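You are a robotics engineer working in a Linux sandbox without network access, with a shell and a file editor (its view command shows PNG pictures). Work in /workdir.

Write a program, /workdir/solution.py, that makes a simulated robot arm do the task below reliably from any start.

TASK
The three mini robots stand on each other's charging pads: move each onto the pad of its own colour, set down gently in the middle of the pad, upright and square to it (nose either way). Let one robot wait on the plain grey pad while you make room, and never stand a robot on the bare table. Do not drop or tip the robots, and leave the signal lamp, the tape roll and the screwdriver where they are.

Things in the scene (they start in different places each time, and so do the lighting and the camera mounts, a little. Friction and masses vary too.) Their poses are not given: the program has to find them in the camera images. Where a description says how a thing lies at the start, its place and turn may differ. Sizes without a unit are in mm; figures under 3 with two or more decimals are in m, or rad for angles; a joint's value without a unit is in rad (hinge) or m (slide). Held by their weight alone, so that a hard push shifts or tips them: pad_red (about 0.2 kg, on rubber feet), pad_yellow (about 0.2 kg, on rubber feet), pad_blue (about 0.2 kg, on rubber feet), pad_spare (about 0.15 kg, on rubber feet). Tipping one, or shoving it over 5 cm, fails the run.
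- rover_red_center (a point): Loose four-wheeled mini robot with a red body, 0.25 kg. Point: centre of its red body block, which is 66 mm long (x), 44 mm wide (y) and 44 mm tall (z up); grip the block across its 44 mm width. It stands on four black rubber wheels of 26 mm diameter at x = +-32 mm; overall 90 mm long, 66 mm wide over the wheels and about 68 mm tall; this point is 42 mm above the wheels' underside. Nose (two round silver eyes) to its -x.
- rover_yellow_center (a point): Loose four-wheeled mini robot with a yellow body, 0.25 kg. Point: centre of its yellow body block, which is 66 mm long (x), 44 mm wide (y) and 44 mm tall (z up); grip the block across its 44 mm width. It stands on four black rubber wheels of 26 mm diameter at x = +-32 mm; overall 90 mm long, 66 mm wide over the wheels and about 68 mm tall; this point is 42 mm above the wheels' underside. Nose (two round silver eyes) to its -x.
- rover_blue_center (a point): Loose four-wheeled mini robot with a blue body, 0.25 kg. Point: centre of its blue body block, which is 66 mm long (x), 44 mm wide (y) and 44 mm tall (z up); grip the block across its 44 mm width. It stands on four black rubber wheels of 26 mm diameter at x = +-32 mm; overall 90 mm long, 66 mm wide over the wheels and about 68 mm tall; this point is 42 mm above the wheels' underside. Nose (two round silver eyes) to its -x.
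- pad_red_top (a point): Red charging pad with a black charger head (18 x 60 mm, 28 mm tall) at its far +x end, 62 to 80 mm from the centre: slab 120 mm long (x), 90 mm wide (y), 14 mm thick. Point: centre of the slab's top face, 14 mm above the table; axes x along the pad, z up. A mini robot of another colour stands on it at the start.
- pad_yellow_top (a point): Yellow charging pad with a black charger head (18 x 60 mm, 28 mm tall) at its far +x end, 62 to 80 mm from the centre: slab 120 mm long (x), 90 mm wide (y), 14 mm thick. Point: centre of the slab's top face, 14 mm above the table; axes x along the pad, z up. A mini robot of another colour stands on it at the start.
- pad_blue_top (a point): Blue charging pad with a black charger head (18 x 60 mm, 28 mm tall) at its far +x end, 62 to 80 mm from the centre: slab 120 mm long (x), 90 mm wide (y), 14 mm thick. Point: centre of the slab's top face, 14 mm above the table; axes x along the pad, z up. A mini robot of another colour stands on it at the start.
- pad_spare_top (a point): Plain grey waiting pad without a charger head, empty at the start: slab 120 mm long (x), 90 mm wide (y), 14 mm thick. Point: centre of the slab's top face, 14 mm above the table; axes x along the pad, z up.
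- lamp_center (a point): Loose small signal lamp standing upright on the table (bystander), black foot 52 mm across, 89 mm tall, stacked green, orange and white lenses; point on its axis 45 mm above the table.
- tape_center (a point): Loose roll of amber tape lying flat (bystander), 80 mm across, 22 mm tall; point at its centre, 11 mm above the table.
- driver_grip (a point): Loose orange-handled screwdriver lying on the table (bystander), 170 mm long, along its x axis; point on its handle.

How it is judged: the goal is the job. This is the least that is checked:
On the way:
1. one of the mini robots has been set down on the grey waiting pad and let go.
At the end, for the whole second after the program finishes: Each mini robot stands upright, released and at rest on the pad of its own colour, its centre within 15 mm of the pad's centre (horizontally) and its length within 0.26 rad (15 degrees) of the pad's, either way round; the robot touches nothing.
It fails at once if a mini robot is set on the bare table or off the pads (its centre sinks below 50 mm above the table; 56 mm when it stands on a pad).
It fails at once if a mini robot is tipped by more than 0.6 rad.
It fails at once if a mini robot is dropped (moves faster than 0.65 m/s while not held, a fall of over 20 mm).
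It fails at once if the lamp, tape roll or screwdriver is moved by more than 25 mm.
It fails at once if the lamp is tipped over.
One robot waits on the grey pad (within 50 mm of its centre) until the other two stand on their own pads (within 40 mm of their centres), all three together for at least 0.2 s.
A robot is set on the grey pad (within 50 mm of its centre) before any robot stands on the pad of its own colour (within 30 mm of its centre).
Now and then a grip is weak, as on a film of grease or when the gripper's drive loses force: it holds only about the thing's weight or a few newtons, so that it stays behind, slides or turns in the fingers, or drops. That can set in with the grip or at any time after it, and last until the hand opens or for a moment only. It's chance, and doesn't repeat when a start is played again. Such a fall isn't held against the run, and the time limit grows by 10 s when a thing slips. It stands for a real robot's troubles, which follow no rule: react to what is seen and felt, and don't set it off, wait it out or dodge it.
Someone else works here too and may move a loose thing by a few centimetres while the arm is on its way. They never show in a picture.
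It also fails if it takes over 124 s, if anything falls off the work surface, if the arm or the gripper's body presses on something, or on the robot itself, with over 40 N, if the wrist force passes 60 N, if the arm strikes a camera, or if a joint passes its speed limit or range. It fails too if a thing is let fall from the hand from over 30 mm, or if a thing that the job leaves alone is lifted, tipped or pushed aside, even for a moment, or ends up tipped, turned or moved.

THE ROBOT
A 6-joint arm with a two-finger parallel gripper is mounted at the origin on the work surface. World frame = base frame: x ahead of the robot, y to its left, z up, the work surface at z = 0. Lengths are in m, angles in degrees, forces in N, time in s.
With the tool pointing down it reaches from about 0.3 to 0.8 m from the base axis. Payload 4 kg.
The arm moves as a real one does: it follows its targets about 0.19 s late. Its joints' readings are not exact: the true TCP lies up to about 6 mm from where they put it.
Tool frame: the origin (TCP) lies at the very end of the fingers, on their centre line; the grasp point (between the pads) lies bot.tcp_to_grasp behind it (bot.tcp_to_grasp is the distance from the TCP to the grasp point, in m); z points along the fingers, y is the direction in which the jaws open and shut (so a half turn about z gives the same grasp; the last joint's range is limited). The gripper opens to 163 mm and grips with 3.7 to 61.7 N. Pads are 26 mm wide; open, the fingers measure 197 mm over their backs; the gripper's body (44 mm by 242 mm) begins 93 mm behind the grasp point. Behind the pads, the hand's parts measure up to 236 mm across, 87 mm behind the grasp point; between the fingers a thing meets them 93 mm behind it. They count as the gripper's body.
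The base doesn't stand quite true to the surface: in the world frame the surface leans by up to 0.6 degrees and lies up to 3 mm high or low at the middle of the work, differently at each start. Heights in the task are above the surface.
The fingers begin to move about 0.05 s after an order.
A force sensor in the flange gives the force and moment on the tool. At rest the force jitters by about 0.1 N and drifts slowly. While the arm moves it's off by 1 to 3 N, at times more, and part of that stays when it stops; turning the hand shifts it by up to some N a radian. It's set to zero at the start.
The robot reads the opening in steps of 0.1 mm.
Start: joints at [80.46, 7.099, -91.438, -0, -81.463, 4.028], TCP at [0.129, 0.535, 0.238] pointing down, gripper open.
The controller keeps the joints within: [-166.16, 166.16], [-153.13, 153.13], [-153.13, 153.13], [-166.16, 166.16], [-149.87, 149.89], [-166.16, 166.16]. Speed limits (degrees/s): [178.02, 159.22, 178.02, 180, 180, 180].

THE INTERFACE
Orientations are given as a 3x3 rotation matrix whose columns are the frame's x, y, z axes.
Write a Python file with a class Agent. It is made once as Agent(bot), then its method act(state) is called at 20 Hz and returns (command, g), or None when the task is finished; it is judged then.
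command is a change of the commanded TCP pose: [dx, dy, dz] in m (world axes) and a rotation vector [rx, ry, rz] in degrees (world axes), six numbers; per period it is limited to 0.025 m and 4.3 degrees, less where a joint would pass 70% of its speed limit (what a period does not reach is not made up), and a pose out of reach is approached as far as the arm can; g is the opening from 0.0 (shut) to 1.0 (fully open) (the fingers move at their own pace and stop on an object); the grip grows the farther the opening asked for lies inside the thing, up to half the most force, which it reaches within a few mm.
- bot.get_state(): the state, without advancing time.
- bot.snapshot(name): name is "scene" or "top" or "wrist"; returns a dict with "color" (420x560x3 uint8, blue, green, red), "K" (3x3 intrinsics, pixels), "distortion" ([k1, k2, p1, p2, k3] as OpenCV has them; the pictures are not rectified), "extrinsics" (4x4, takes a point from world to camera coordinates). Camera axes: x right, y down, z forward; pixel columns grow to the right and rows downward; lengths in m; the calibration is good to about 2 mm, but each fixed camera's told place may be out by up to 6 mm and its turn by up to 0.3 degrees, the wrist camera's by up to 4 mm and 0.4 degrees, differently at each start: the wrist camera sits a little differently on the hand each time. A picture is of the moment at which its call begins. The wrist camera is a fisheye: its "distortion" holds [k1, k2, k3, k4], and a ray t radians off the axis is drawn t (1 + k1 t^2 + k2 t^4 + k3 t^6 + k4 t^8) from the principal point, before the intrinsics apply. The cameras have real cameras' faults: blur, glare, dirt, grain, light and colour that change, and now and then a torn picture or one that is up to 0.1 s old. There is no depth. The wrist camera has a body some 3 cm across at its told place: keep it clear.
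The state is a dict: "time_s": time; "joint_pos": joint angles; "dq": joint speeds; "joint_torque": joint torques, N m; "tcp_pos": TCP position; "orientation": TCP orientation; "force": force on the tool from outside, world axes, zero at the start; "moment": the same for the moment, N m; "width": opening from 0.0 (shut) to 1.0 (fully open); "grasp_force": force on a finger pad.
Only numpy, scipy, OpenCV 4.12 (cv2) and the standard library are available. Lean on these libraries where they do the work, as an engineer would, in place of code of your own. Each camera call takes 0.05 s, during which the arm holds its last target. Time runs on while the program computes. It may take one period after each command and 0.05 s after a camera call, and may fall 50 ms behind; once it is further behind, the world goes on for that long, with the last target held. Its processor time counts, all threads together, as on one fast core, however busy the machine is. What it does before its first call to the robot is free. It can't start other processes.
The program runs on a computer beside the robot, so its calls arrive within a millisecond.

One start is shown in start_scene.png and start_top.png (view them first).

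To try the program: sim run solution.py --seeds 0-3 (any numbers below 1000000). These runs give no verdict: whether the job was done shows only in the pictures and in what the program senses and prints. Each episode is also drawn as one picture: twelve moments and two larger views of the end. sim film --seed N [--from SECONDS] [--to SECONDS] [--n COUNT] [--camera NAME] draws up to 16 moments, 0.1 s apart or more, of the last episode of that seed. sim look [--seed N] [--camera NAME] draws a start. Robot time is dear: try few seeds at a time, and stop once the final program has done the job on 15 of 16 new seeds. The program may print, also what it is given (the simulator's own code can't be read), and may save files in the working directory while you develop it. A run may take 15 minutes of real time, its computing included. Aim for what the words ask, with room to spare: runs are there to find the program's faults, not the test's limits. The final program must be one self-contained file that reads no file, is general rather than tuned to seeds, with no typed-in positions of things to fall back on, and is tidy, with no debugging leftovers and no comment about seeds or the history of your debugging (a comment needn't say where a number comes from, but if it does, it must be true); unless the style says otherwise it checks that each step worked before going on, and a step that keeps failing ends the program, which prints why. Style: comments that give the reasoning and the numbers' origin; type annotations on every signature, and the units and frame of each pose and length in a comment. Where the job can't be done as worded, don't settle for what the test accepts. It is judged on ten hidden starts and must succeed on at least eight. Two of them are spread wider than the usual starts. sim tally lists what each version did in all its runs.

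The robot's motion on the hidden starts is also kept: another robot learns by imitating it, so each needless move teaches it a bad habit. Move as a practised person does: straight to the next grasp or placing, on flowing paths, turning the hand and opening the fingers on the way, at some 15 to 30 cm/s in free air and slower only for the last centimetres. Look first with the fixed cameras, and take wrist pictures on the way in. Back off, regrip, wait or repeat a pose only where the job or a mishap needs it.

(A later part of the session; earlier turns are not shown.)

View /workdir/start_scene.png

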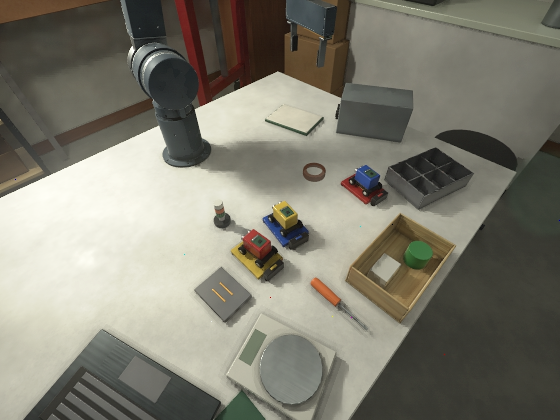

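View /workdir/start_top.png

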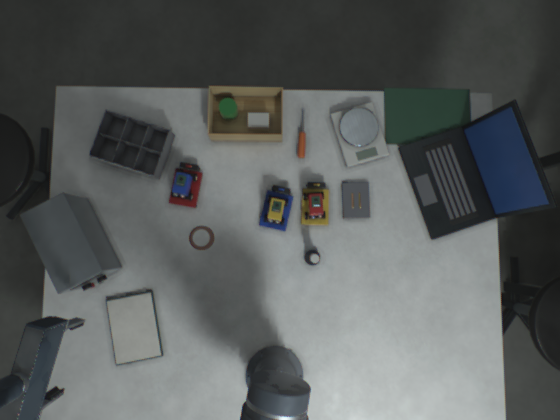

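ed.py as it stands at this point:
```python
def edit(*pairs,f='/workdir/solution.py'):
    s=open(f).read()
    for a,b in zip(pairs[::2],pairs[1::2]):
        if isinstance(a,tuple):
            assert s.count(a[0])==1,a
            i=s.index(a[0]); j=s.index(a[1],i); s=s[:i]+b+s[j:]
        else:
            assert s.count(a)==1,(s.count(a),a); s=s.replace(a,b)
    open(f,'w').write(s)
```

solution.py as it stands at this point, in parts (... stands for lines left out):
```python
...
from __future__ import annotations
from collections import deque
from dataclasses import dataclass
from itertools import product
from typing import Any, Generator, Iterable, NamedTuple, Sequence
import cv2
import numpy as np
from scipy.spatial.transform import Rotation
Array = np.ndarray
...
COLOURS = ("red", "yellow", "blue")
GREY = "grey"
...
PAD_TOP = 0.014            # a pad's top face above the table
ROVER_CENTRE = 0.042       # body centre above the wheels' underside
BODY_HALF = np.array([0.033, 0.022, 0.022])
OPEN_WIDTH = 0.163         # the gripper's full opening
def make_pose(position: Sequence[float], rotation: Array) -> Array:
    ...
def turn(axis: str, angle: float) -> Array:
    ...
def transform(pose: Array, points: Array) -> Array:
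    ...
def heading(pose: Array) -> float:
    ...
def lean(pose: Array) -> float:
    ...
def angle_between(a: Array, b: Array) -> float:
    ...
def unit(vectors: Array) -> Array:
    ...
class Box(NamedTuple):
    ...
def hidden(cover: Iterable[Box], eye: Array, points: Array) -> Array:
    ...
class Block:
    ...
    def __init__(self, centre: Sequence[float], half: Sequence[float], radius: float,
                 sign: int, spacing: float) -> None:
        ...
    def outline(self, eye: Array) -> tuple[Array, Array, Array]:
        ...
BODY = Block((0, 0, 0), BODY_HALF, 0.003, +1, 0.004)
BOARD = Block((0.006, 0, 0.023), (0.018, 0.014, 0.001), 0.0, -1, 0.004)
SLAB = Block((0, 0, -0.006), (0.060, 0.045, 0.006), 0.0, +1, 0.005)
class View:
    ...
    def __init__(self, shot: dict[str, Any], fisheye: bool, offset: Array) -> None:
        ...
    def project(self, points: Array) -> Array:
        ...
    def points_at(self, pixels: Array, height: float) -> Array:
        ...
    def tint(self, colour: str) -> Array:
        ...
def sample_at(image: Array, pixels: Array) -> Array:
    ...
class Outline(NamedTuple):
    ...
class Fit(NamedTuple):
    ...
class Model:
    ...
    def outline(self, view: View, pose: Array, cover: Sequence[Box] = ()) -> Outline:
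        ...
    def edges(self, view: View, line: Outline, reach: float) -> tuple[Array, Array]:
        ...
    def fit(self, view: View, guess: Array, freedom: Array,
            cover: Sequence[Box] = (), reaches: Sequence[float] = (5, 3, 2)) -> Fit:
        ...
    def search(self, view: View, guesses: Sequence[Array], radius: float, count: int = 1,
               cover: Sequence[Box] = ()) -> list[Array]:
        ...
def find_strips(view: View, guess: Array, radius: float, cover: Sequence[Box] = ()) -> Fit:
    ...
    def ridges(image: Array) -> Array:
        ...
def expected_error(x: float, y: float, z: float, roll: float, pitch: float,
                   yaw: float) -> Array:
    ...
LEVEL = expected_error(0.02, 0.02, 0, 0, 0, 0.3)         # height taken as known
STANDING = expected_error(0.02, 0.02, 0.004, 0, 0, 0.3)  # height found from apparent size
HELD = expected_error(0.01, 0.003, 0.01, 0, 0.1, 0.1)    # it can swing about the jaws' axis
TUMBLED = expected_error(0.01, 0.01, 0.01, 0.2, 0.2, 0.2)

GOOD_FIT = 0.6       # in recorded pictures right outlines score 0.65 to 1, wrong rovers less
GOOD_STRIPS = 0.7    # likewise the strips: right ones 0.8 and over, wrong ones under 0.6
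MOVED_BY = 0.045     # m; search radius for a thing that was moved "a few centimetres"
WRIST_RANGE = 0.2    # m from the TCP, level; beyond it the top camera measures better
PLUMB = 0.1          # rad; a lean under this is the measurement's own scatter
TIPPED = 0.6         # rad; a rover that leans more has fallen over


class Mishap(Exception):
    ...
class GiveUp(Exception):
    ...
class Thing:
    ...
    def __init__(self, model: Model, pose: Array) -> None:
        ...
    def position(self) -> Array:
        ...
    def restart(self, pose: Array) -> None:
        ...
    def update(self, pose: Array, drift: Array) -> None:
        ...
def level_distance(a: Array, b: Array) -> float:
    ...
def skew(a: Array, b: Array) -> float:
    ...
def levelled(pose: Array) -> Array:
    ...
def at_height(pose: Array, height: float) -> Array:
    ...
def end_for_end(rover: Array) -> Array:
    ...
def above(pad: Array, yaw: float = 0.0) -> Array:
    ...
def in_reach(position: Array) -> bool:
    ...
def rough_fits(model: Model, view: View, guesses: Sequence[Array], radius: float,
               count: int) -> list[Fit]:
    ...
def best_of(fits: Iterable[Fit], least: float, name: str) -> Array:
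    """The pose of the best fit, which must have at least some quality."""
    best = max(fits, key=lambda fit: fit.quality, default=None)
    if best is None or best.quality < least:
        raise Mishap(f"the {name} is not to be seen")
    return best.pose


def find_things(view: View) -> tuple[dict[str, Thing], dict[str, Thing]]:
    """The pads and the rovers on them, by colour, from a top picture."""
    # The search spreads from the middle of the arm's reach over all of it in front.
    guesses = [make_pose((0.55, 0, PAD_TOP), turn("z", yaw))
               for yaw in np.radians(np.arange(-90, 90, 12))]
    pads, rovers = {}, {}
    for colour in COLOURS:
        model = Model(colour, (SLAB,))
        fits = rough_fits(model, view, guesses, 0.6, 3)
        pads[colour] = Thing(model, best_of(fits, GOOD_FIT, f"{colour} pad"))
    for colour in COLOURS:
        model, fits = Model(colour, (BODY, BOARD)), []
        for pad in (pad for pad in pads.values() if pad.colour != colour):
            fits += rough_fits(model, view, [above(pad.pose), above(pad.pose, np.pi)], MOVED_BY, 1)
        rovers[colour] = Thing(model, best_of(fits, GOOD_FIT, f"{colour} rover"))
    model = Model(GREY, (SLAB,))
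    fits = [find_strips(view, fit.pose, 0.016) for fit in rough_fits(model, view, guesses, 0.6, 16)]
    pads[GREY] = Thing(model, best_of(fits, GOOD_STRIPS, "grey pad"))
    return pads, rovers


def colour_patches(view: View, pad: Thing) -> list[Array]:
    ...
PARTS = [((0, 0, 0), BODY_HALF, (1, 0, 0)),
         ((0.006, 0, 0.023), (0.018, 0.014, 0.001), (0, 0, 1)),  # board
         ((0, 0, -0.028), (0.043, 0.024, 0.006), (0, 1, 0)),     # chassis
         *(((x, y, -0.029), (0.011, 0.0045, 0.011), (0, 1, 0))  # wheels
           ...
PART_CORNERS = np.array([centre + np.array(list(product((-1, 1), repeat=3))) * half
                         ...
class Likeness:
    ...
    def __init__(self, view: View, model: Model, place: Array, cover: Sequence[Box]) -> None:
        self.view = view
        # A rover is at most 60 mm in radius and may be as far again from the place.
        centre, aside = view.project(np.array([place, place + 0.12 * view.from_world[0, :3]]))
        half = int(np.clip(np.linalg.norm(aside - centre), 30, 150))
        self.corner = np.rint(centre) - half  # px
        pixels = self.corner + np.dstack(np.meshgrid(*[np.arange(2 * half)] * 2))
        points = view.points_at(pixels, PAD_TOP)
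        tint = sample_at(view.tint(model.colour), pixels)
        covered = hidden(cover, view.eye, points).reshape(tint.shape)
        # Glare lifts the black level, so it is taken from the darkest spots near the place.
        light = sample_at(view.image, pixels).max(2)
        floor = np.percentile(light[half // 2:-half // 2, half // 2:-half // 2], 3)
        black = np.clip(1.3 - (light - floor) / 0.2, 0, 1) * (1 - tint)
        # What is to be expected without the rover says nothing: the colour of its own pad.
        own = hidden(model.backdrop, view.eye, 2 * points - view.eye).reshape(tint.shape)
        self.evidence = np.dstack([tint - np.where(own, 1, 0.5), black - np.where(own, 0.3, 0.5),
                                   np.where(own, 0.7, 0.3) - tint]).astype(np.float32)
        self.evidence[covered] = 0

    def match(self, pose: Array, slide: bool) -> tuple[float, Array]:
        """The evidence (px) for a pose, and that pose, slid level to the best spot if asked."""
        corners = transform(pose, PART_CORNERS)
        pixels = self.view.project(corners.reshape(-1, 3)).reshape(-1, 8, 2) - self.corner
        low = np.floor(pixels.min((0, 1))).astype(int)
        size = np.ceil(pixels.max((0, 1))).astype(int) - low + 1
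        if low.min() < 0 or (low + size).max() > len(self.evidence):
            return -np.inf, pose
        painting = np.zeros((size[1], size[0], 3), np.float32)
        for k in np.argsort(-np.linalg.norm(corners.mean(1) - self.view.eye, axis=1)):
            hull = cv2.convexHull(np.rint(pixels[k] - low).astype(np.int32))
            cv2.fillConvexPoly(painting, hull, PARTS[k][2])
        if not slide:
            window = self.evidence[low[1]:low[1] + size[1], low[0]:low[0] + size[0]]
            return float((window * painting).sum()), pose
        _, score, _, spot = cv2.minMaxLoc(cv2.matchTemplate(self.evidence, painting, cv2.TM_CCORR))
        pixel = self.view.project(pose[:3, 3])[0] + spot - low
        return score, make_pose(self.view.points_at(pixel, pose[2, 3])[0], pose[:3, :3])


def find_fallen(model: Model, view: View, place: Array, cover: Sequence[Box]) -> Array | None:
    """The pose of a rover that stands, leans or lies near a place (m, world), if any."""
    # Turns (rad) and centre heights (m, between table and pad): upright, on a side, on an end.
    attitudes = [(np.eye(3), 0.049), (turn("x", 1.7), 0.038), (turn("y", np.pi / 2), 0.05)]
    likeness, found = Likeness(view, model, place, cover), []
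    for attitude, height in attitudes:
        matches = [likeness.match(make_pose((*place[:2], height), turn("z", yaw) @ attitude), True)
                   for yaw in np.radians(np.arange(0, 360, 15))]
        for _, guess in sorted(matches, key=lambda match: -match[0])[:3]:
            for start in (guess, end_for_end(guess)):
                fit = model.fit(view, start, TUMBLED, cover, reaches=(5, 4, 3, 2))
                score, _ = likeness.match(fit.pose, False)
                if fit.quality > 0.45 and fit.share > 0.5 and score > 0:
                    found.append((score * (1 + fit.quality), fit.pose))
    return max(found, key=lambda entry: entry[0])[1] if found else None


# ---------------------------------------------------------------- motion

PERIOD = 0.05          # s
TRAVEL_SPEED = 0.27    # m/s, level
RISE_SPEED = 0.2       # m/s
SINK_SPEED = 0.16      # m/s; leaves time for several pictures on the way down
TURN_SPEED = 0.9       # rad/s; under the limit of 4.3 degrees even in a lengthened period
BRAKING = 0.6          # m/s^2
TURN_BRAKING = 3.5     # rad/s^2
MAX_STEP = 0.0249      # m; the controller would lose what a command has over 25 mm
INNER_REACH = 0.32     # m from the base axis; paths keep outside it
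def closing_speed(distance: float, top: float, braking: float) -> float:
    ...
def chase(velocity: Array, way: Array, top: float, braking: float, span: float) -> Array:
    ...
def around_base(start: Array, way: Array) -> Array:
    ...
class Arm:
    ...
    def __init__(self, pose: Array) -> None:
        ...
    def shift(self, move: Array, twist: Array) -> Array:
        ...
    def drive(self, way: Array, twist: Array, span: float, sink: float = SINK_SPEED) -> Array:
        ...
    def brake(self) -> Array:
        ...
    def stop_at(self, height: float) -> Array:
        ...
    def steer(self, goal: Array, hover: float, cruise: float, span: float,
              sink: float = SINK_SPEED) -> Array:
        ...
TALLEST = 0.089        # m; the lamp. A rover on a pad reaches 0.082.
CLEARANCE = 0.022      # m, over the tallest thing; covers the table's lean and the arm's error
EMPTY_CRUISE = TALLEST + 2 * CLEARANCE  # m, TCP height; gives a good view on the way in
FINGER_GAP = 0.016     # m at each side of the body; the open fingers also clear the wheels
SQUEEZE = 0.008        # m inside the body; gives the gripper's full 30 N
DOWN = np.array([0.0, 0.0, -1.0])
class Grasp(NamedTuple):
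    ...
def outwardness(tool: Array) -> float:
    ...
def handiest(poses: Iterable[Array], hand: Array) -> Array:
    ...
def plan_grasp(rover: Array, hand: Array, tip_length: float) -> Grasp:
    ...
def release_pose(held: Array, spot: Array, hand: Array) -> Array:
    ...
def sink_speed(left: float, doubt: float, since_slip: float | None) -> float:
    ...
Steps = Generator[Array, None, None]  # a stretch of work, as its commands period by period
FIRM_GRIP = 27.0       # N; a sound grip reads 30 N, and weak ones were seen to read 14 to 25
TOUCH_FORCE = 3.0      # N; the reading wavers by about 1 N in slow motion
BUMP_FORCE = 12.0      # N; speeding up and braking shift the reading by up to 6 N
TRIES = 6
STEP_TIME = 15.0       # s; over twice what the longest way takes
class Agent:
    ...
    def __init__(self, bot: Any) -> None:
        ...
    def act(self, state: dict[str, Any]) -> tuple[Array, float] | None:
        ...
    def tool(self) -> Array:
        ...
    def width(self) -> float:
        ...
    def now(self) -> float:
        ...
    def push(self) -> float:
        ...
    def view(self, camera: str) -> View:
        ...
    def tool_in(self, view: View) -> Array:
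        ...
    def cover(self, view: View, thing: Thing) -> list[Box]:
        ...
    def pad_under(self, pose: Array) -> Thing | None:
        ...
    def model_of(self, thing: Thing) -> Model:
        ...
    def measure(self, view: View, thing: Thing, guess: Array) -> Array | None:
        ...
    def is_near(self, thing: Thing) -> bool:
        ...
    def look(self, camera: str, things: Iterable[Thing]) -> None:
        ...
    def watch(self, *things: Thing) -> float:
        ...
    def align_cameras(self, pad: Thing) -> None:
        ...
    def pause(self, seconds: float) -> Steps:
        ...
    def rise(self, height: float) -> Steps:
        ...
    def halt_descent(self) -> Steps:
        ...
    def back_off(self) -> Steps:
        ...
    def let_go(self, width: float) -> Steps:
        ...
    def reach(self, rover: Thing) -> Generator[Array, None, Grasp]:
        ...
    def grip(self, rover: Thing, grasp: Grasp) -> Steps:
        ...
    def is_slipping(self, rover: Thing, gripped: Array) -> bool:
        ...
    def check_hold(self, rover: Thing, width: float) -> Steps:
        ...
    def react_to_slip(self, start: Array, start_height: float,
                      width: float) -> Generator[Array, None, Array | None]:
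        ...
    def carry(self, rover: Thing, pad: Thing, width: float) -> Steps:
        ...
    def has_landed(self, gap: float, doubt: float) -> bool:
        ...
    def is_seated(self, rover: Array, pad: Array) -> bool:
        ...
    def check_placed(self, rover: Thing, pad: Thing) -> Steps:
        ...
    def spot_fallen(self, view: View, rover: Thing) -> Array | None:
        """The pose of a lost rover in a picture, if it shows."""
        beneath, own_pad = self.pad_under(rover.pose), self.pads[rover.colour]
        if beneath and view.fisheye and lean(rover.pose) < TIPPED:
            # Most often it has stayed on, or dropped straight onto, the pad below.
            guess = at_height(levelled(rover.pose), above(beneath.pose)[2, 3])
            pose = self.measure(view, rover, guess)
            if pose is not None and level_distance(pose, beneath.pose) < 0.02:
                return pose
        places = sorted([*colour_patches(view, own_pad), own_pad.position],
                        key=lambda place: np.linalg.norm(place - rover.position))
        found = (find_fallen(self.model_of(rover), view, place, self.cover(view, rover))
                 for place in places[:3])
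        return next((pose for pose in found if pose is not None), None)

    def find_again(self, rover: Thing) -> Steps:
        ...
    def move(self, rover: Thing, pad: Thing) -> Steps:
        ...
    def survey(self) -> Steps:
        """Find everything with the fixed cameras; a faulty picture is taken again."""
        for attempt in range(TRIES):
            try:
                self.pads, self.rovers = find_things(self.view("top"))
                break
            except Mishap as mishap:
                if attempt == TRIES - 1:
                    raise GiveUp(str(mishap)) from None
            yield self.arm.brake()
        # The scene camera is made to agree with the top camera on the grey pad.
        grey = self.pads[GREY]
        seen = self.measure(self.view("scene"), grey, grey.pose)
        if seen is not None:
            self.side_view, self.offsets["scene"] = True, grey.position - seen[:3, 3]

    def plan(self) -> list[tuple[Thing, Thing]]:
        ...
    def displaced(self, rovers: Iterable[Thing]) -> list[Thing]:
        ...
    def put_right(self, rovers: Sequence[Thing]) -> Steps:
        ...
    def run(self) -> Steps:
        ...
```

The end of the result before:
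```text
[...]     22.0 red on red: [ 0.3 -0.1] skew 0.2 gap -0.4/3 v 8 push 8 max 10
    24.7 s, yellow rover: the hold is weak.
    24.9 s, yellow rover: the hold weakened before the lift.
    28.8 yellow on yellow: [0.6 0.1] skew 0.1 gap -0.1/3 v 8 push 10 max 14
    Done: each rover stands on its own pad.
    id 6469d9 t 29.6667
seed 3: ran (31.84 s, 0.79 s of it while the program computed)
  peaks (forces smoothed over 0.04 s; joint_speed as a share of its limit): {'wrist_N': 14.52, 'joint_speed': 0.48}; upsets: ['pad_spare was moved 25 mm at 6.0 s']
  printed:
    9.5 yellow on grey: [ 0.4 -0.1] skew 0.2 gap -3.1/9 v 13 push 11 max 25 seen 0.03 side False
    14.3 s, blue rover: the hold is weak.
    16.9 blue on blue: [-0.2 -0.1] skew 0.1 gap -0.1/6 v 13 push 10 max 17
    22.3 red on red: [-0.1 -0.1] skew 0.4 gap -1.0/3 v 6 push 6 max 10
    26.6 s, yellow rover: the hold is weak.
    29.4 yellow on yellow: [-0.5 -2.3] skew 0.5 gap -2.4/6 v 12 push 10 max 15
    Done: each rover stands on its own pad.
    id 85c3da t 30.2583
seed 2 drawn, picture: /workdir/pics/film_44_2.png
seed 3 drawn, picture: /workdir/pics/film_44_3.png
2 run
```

```bash
cd /workdir; python3 - <<'E'
from ed import edit
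edit('''def find_things(view: View) -> tuple[dict[str, Thing], dict[str, Thing]]:
    """The pads and the rovers on them, by colour, from a top picture."""
''','''def find_things(view: View, side: View) -> tuple[dict[str, Thing], dict[str, Thing]]:
    """The pads and the rovers on them, by colour, from a top and a scene picture."""
    # A faint fit will do here: only a true pad has a rover of another colour on it.
    least = 0.4
''','best_of(fits, GOOD_FIT, f"{colour} pad")','best_of(fits, least, f"{colour} pad")','best_of(fits, GOOD_FIT, f"{colour} rover")','best_of(fits, least, f"{colour} rover")',
'''    fits = [find_strips(view, fit.pose, 0.016) for fit in rough_fits(model, view, guesses, 0.6, 16)]
''','''    shapes = rough_fits(model, view, guesses, 0.6, 16)
    fits = [find_strips(view, shape.pose, 0.016) for shape in shapes]
    if all(fit.quality < GOOD_STRIPS for fit in fits):
        # Glare has drowned the strips from above: let the side view pick the outline.
        fits = [shape._replace(quality=find_strips(side, shape.pose, 0.02).quality)
                for shape in shapes]
''',
'''            try:
                self.pads, self.rovers = find_things(self.view("top"))
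''','''            top, side = self.view("top"), self.view("scene")
            try:
                self.pads, self.rovers = find_things(top, side)
''','self.measure(self.view("scene"), grey, grey.pose)','self.measure(side, grey, grey.pose)')
E
python3 - <<'E'
from solution import *
import pickle,glob
for f in sorted(glob.glob('data/s_*')):
    d=pickle.load(open(f,'rb'))
    for mode in (0,1,2):
        s=dict(d['top'][0]); x=s['color'].astype('f4')
        if mode==1: x=x*1.1+40
        if mode==2: x=x*1.3+50+np.random.normal(0,6,x.shape)
        s['color']=np.clip(x,0,255).astype('u1')
        try:
            p,r=find_things(View(s,False,np.zeros(3)),View(d['scene'][0],False,np.zeros(3))); a=np.array([t.position for t in (*p.values(),*r.values())])
            if mode==0: a0=a
            print(round(np.abs(a-a0).max()*1e3,1),end=' ')
        except Mishap as m: print(m,end=' ')
    print(f)
E
cat solution.py dbg.txt drop.txt > devdrop.py; sim run devdrop.py --seeds 11-14 | grep -v "drawn\|printed\|hold is weak\|slipped out"
```

```text
0.0 1.9 1.8 data/s_0e61fc.pkl
0.0 0.2 0.8 data/s_115c8f.pkl
0.0 0.2 1.0 data/s_48710c.pkl
0.0 1.3 the yellow rover is not to be seen data/s_518e1d.pkl
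0.0 0.8 the grey pad is not to be seen data/s_5cb711.pkl
0.0 0.3 0.4 data/s_6469d9.pkl
0.0 the grey pad is not to be seen the grey pad is not to be seen data/s_727c21.pkl
0.0 0.1 0.7 data/s_85c3da.pkl
0.0 0.1 1.6 data/s_97805e.pkl
0.0 0.2 0.5 data/s_c0f3ff.pkl
0.0 0.3 0.6 data/s_c4403f.pkl
0.0 0.2 2.0 data/s_c45512.pkl
0.0 0.2 1.7 data/s_dd3738.pkl
0.0 0.2 0.4 data/s_e85b5b.pkl
0.0 0.1 0.3 data/s_f72a83.pkl
seed 11: stopped at 50.48 s: the force at the wrist passed 60 N (50.48 s, 1.66 s of it while the program computed)
  peaks (forces smoothed over 0.04 s; joint_speed as a share of its limit): {'wrist_N': 60.09, 'joint_speed': 0.42}
    7.0 FORCED DROP [519. 119. 150.]
    8.1 found [498. 110.  47.] [-1.  3. 14.] wrist
    13.3 yellow on grey: [ 0.2 -0. ] skew 0.4 gap -3.0/4 v 7 push 9 max 14 seen 0.02 side True
    16.6 FORCED DROP [586. -49. 147.]
    17.8 found [640. -39.  42.] [35.  1. -0.] wrist
    22.2 blue on blue: [ 0.1 -0.5] skew 0.7 gap 1.2/3 v 12 push 10 max 12
    25.6 FORCED DROP [ 532. -190.  148.]
    26.7 found [ 496. -148.   36.] [-15.   3.  -2.] wrist
    29.0 s, red rover: the hold weakened before the lift.
    32.7 red on red: [-0.2 -0.1] skew 1.0 gap -1.0/3 v 7 push 11 max 15
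    37.2 FORCED DROP [519. -92. 145.]
    38.3 found [ 589. -295.   50.] [ 165.  -89. -148.] wrist
    42.6 s, yellow rover: the fingers met something on the way down.
seed 12: stopped at 26.47 s: the force at the wrist passed 60 N (26.47 s, 1.01 s of it while the program computed)
  peaks (forces smoothed over 0.04 s; joint_speed as a share of its limit): {'wrist_N': 65.91, 'joint_speed': 0.4}
    5.1 FORCED DROP [500.  25. 149.]
    6.2 found [504.  38.  51.] [ -9.  -1. -15.] wrist
    9.9 blue on grey: [1.  0.3] skew 0.5 gap 4.3/4 v 9 push 12 max 19 seen 0.01 side True
    12.4 s, red rover: the hold weakened before the lift.
    14.4 FORCED DROP [439.  13. 152.]
    15.6 found [437.  50.  51.] [-40.  16.   6.] wrist
    20.1 red on red: [-0.8  0.4] skew 0.9 gap -0.4/3 v 9 push 8 max 12
    24.5 FORCED DROP [ 464. -119.  153.]
    25.6 found [ 454. -165.   39.] [-14.   5.   4.] wrist
seed 13: stopped at 9.08 s: the force at the wrist passed 60 N (9.08 s, 0.96 s of it while the program computed)
  peaks (forces smoothed over 0.04 s; joint_speed as a share of its limit): {'wrist_N': 66.48, 'joint_speed': 0.24}; upsets: ['pad_spare was moved 32 mm at 6.3 s']
    7.0 FORCED DROP [515. 260. 146.]
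    8.1 found [518. 256.  55.] [-6.  0. 16.] wrist
seed 14: stopped at 36.11 s: the force at the wrist passed 60 N (36.11 s, 1.23 s of it while the program computed)
  peaks (forces smoothed over 0.04 s; joint_speed as a share of its limit): {'wrist_N': 61.02, 'joint_speed': 0.28}
    7.1 FORCED DROP [625. 222. 150.]
    8.2 found [627. 231.  55.] [-19.  18.  14.] wrist
    12.7 blue on grey: [0.8 0.6] skew 0.2 gap 0.4/3 v 7 push 6 max 8 seen 0.02 side True
    16.9 FORCED DROP [ 655. -123.  118.]
    18.3 red on red: [ 2.6 -0.6] skew 0.5 gap 2.2/6 v 19 push 6 max 9
    22.0 FORCED DROP [536. -52. 142.]
    23.2 found [530. -42.  57.] [20. -0. -0.] wrist
    24.8 s, yellow rover: the hold weakened before the lift.
    27.3 yellow on yellow: [-0.2  0.6] skew 0.4 gap -0.5/3 v 7 push 10 max 13
    32.3 FORCED DROP [576.  47. 154.]
    34.2 found [646. 107.  49.] [-160.  -84.   49.] top
4 run
```

```bash
cd /workdir; python3 - <<'E'
import cv2,numpy as np,glob,os
o=[]
for s in (11,12,13,14):
    f=max(glob.glob(f'pics/film_*_{s}.png'),key=os.path.getmtime); x=cv2.imread(f); o.append(np.hstack([x[675:],cv2.resize(x[450:675,900:1200],(600,450))]))
cv2.imwrite('m.png',np.vstack(o))
E
```

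View /workdir/m.png

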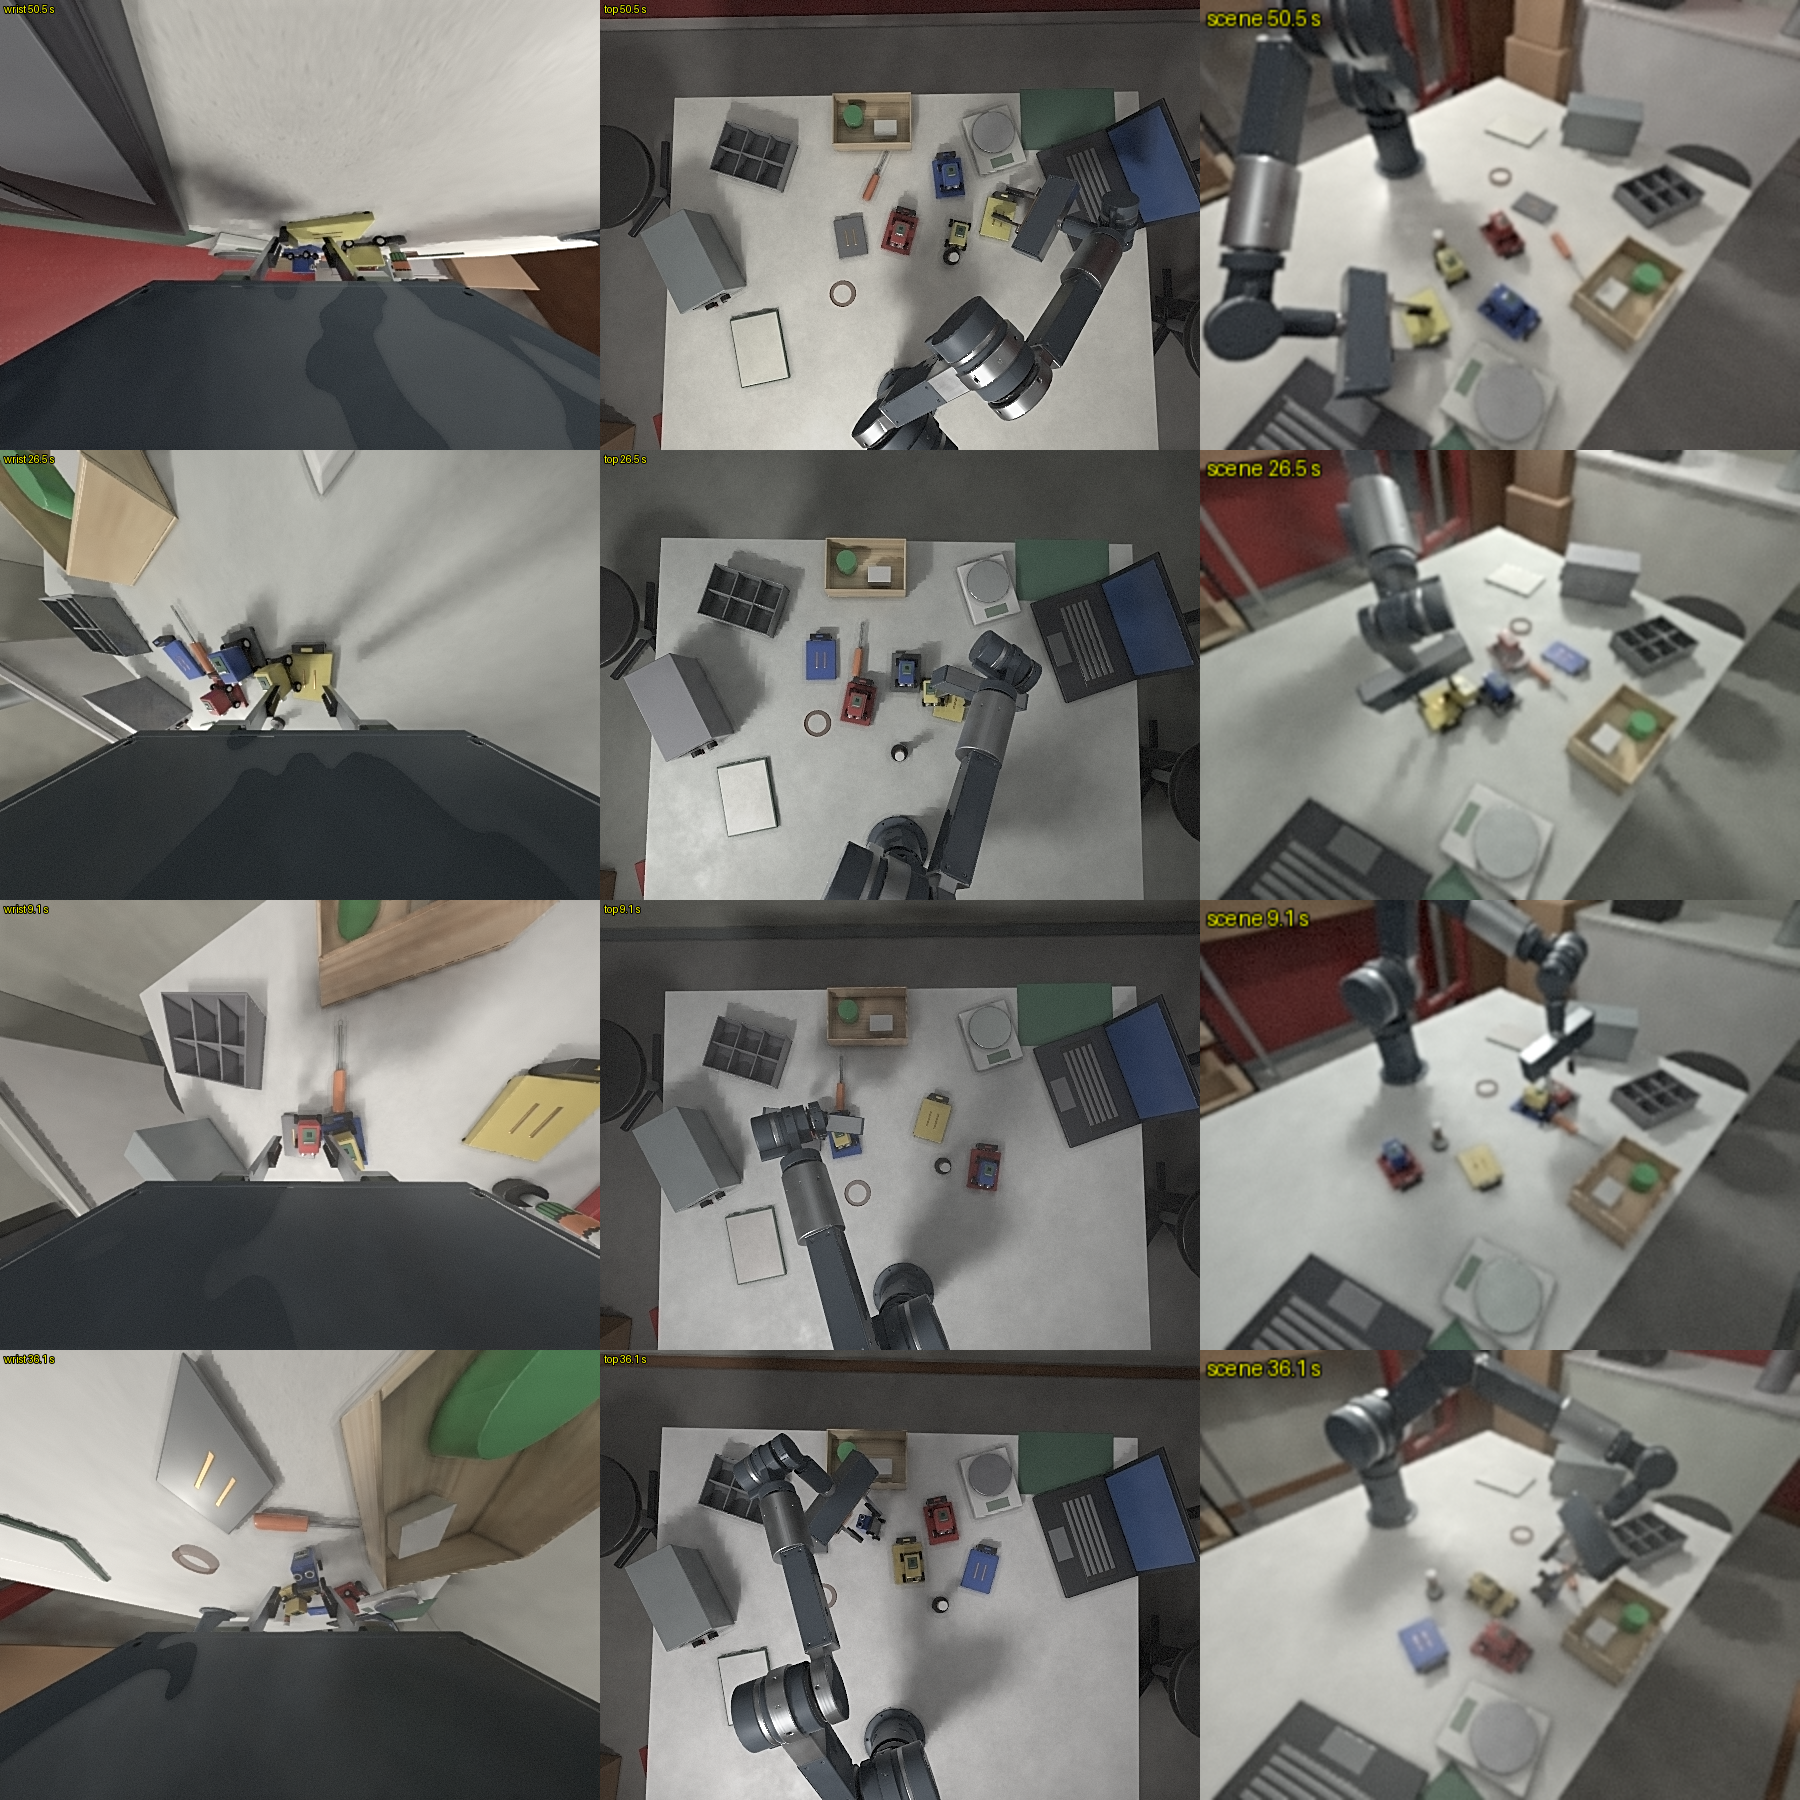

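```bash
cd /workdir; python3 - <<'E'
from ed import edit
edit(('def find_fallen(','\n\n# ---------------------------------------------------------------- motion'),'''def find_fallen(model: Model, view: View, place: Array, cover: Sequence[Box]) -> list[Fit]:
    """Poses in which a rover may stand, lean or lie near a place (m, world).

    Their quality combines the outline's fit with the painted likeness.
    """
    # Turns (rad) and centre heights (m, between table and pad): upright, on a side, on an end.
    attitudes = [(np.eye(3), 0.049), (turn("x", 1.7), 0.038), (turn("y", np.pi / 2), 0.05)]
    likeness, found = Likeness(view, model, place, cover), []
    for attitude, height in attitudes:
        matches = [likeness.match(make_pose((*place[:2], height), turn("z", yaw) @ attitude), True)
                   for yaw in np.radians(np.arange(0, 360, 15))]
        for _, guess in sorted(matches, key=lambda match: -match[0])[:3]:
            for start in (guess, end_for_end(guess)):
                fit = model.fit(view, start, TUMBLED, cover, reaches=(5, 4, 3, 2))
                score, _ = likeness.match(fit.pose, False)
                if fit.quality > 0.45 and fit.share > 0.5:
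                    found.append(fit._replace(quality=score * (1 + fit.quality)))
    return found
''',
'''        self.evidence[covered] = 0
''','''        self.evidence[covered] = 0
        # Scores are taken relative to the pixels of one side of the body.
        self.evidence /= (np.linalg.norm(aside - centre) / 0.12) ** 2 * 0.066 * 0.044
''',"The evidence (px) for a pose","The evidence for a pose",
'''        found = (find_fallen(self.model_of(rover), view, place, self.cover(view, rover))
                 for place in places[:3])
        return next((pose for pose in found if pose is not None), None)
''','''        fits = []
        for place in places[:3]:
            fits += find_fallen(self.model_of(rover), view, place, self.cover(view, rover))
            if any(fit.quality > 0.8 for fit in fits):
                break
        best = max(fits, key=lambda fit: fit.quality, default=None)
        return best.pose if best and best.quality > LIKE_ENOUGH else None
''',
"MOVED_BY = 0.045 ","LIKE_ENOUGH = 0.0\nMOVED_BY = 0.045 ")
E
sed 's/^        return best.pose if best and best.quality > LIKE/        print("   score",best and round(best.quality,2),end=" ")\n&/' solution.py > solv.py; sed -i "s/np.zeros(3)))$/np.zeros(3)),View(I[2][2],False,np.zeros(3)))/; s#data/r_#old/r_#" t4.py;  sed 's/from solution/from solv/' t4.py > t5.py; python3 t5.py "$(cat cases.txt)"
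# false alarms: an empty own pad and other clutter, with the real rover in the hand or far away
python3 - <<'E'
from solution import *
import pickle,glob
r=[]
for f in sorted(glob.glob('data/r_*'))[:12]:
    L,I,M=pickle.load(open(f,'rb')); done=set()
    for t,n,k,c,h,T,P,ok,cov in M:
        if k=='pad' and c!=GREY and ok and I[n][1]=='wrist' and I[n][3]['grasp_force']>20 and .1<level_distance(T,P)<.15 and c not in done:
            done.add(c); v=View({**I[n][2],'color':cv2.imdecode(I[n][2]['color'],1)},True,np.zeros(3))
            for err in (0,.006):
                P2=P@make_pose((err,err,0),np.eye(3))
                F=find_fallen(Model(c,(BODY,BOARD),[Box(P2,(-.063,-.048,-.014),(.063,.048,0))]),v,P[:3,3],[Box(*b) for b in cov])
                r.append(round(max([x.quality for x in F],default=-1),2))
print(sorted(r)[-15:],len(r))
E
```

```text
   score 0.54 518e1d 7.59 wrist [613.  98.  34.] [ -40.   76. -180.] 1.0 0.57
   score 0.33 518e1d 9.25 wrist [616.  95.  35.] [ -34.   75. -171.] 0.87 0.4
   score 0.28 518e1d 13.14 scene [621.  80.  50.] [-48.  70. 174.] 0.7 0.28
   score 0.65 518e1d 14.03 wrist [621. 104.  40.] [ -43.   71. -179.] 0.83 0.65
c0f3ff 6.4 wrist [525. -20.  61.] [-10.   0.  -0.] 0.94 0.0
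   score 0.45 c0f3ff 30.41 wrist [567. 202.  37.] [-144.   -0.   96.] 0.97 0.5
   score None c0f3ff 31.31 scene None 0.16
   score None c0f3ff 31.5 top None 0.13
   score 1.05 dd3738 7.86 wrist [556. 268.  42.] [ -40.   15. -101.] 1.0 0.28
   score 0.68 dd3738 12.48 wrist [558. 267.  50.] [-42.  12. -94.] 0.82 0.55
   score 0.65 dd3738 12.93 scene [572. 264.  55.] [-119.  -74.  -14.] 0.96 0.29
   score 0.53 dd3738 48.2 wrist [ 377. -308.   50.] [-7.  4.  3.] 0.95 0.51
   score 1.1 dd3738 26.3 wrist [579. -12.  41.] [-9. -0.  0.] 0.99 0.49
   score 0.61 dd3738 36.4 wrist [463. 108.  45.] [91.  3. -0.] 0.99 0.75
   score 1.28 c0f3ff 12.6 wrist [438.  49.  47.] [-46.  17.   2.] 0.98 0.22
   score 0.44 c0f3ff 22.4 wrist [ 461. -121.   47.] [ -4.   0. -11.] 0.8 0.75
[-0.02, 0.0, 0.01, 0.1, 0.12, 0.15, 0.15, 0.21, 0.21, 0.21, 0.24, 0.31, 0.37, 0.65, 0.71] 64
```

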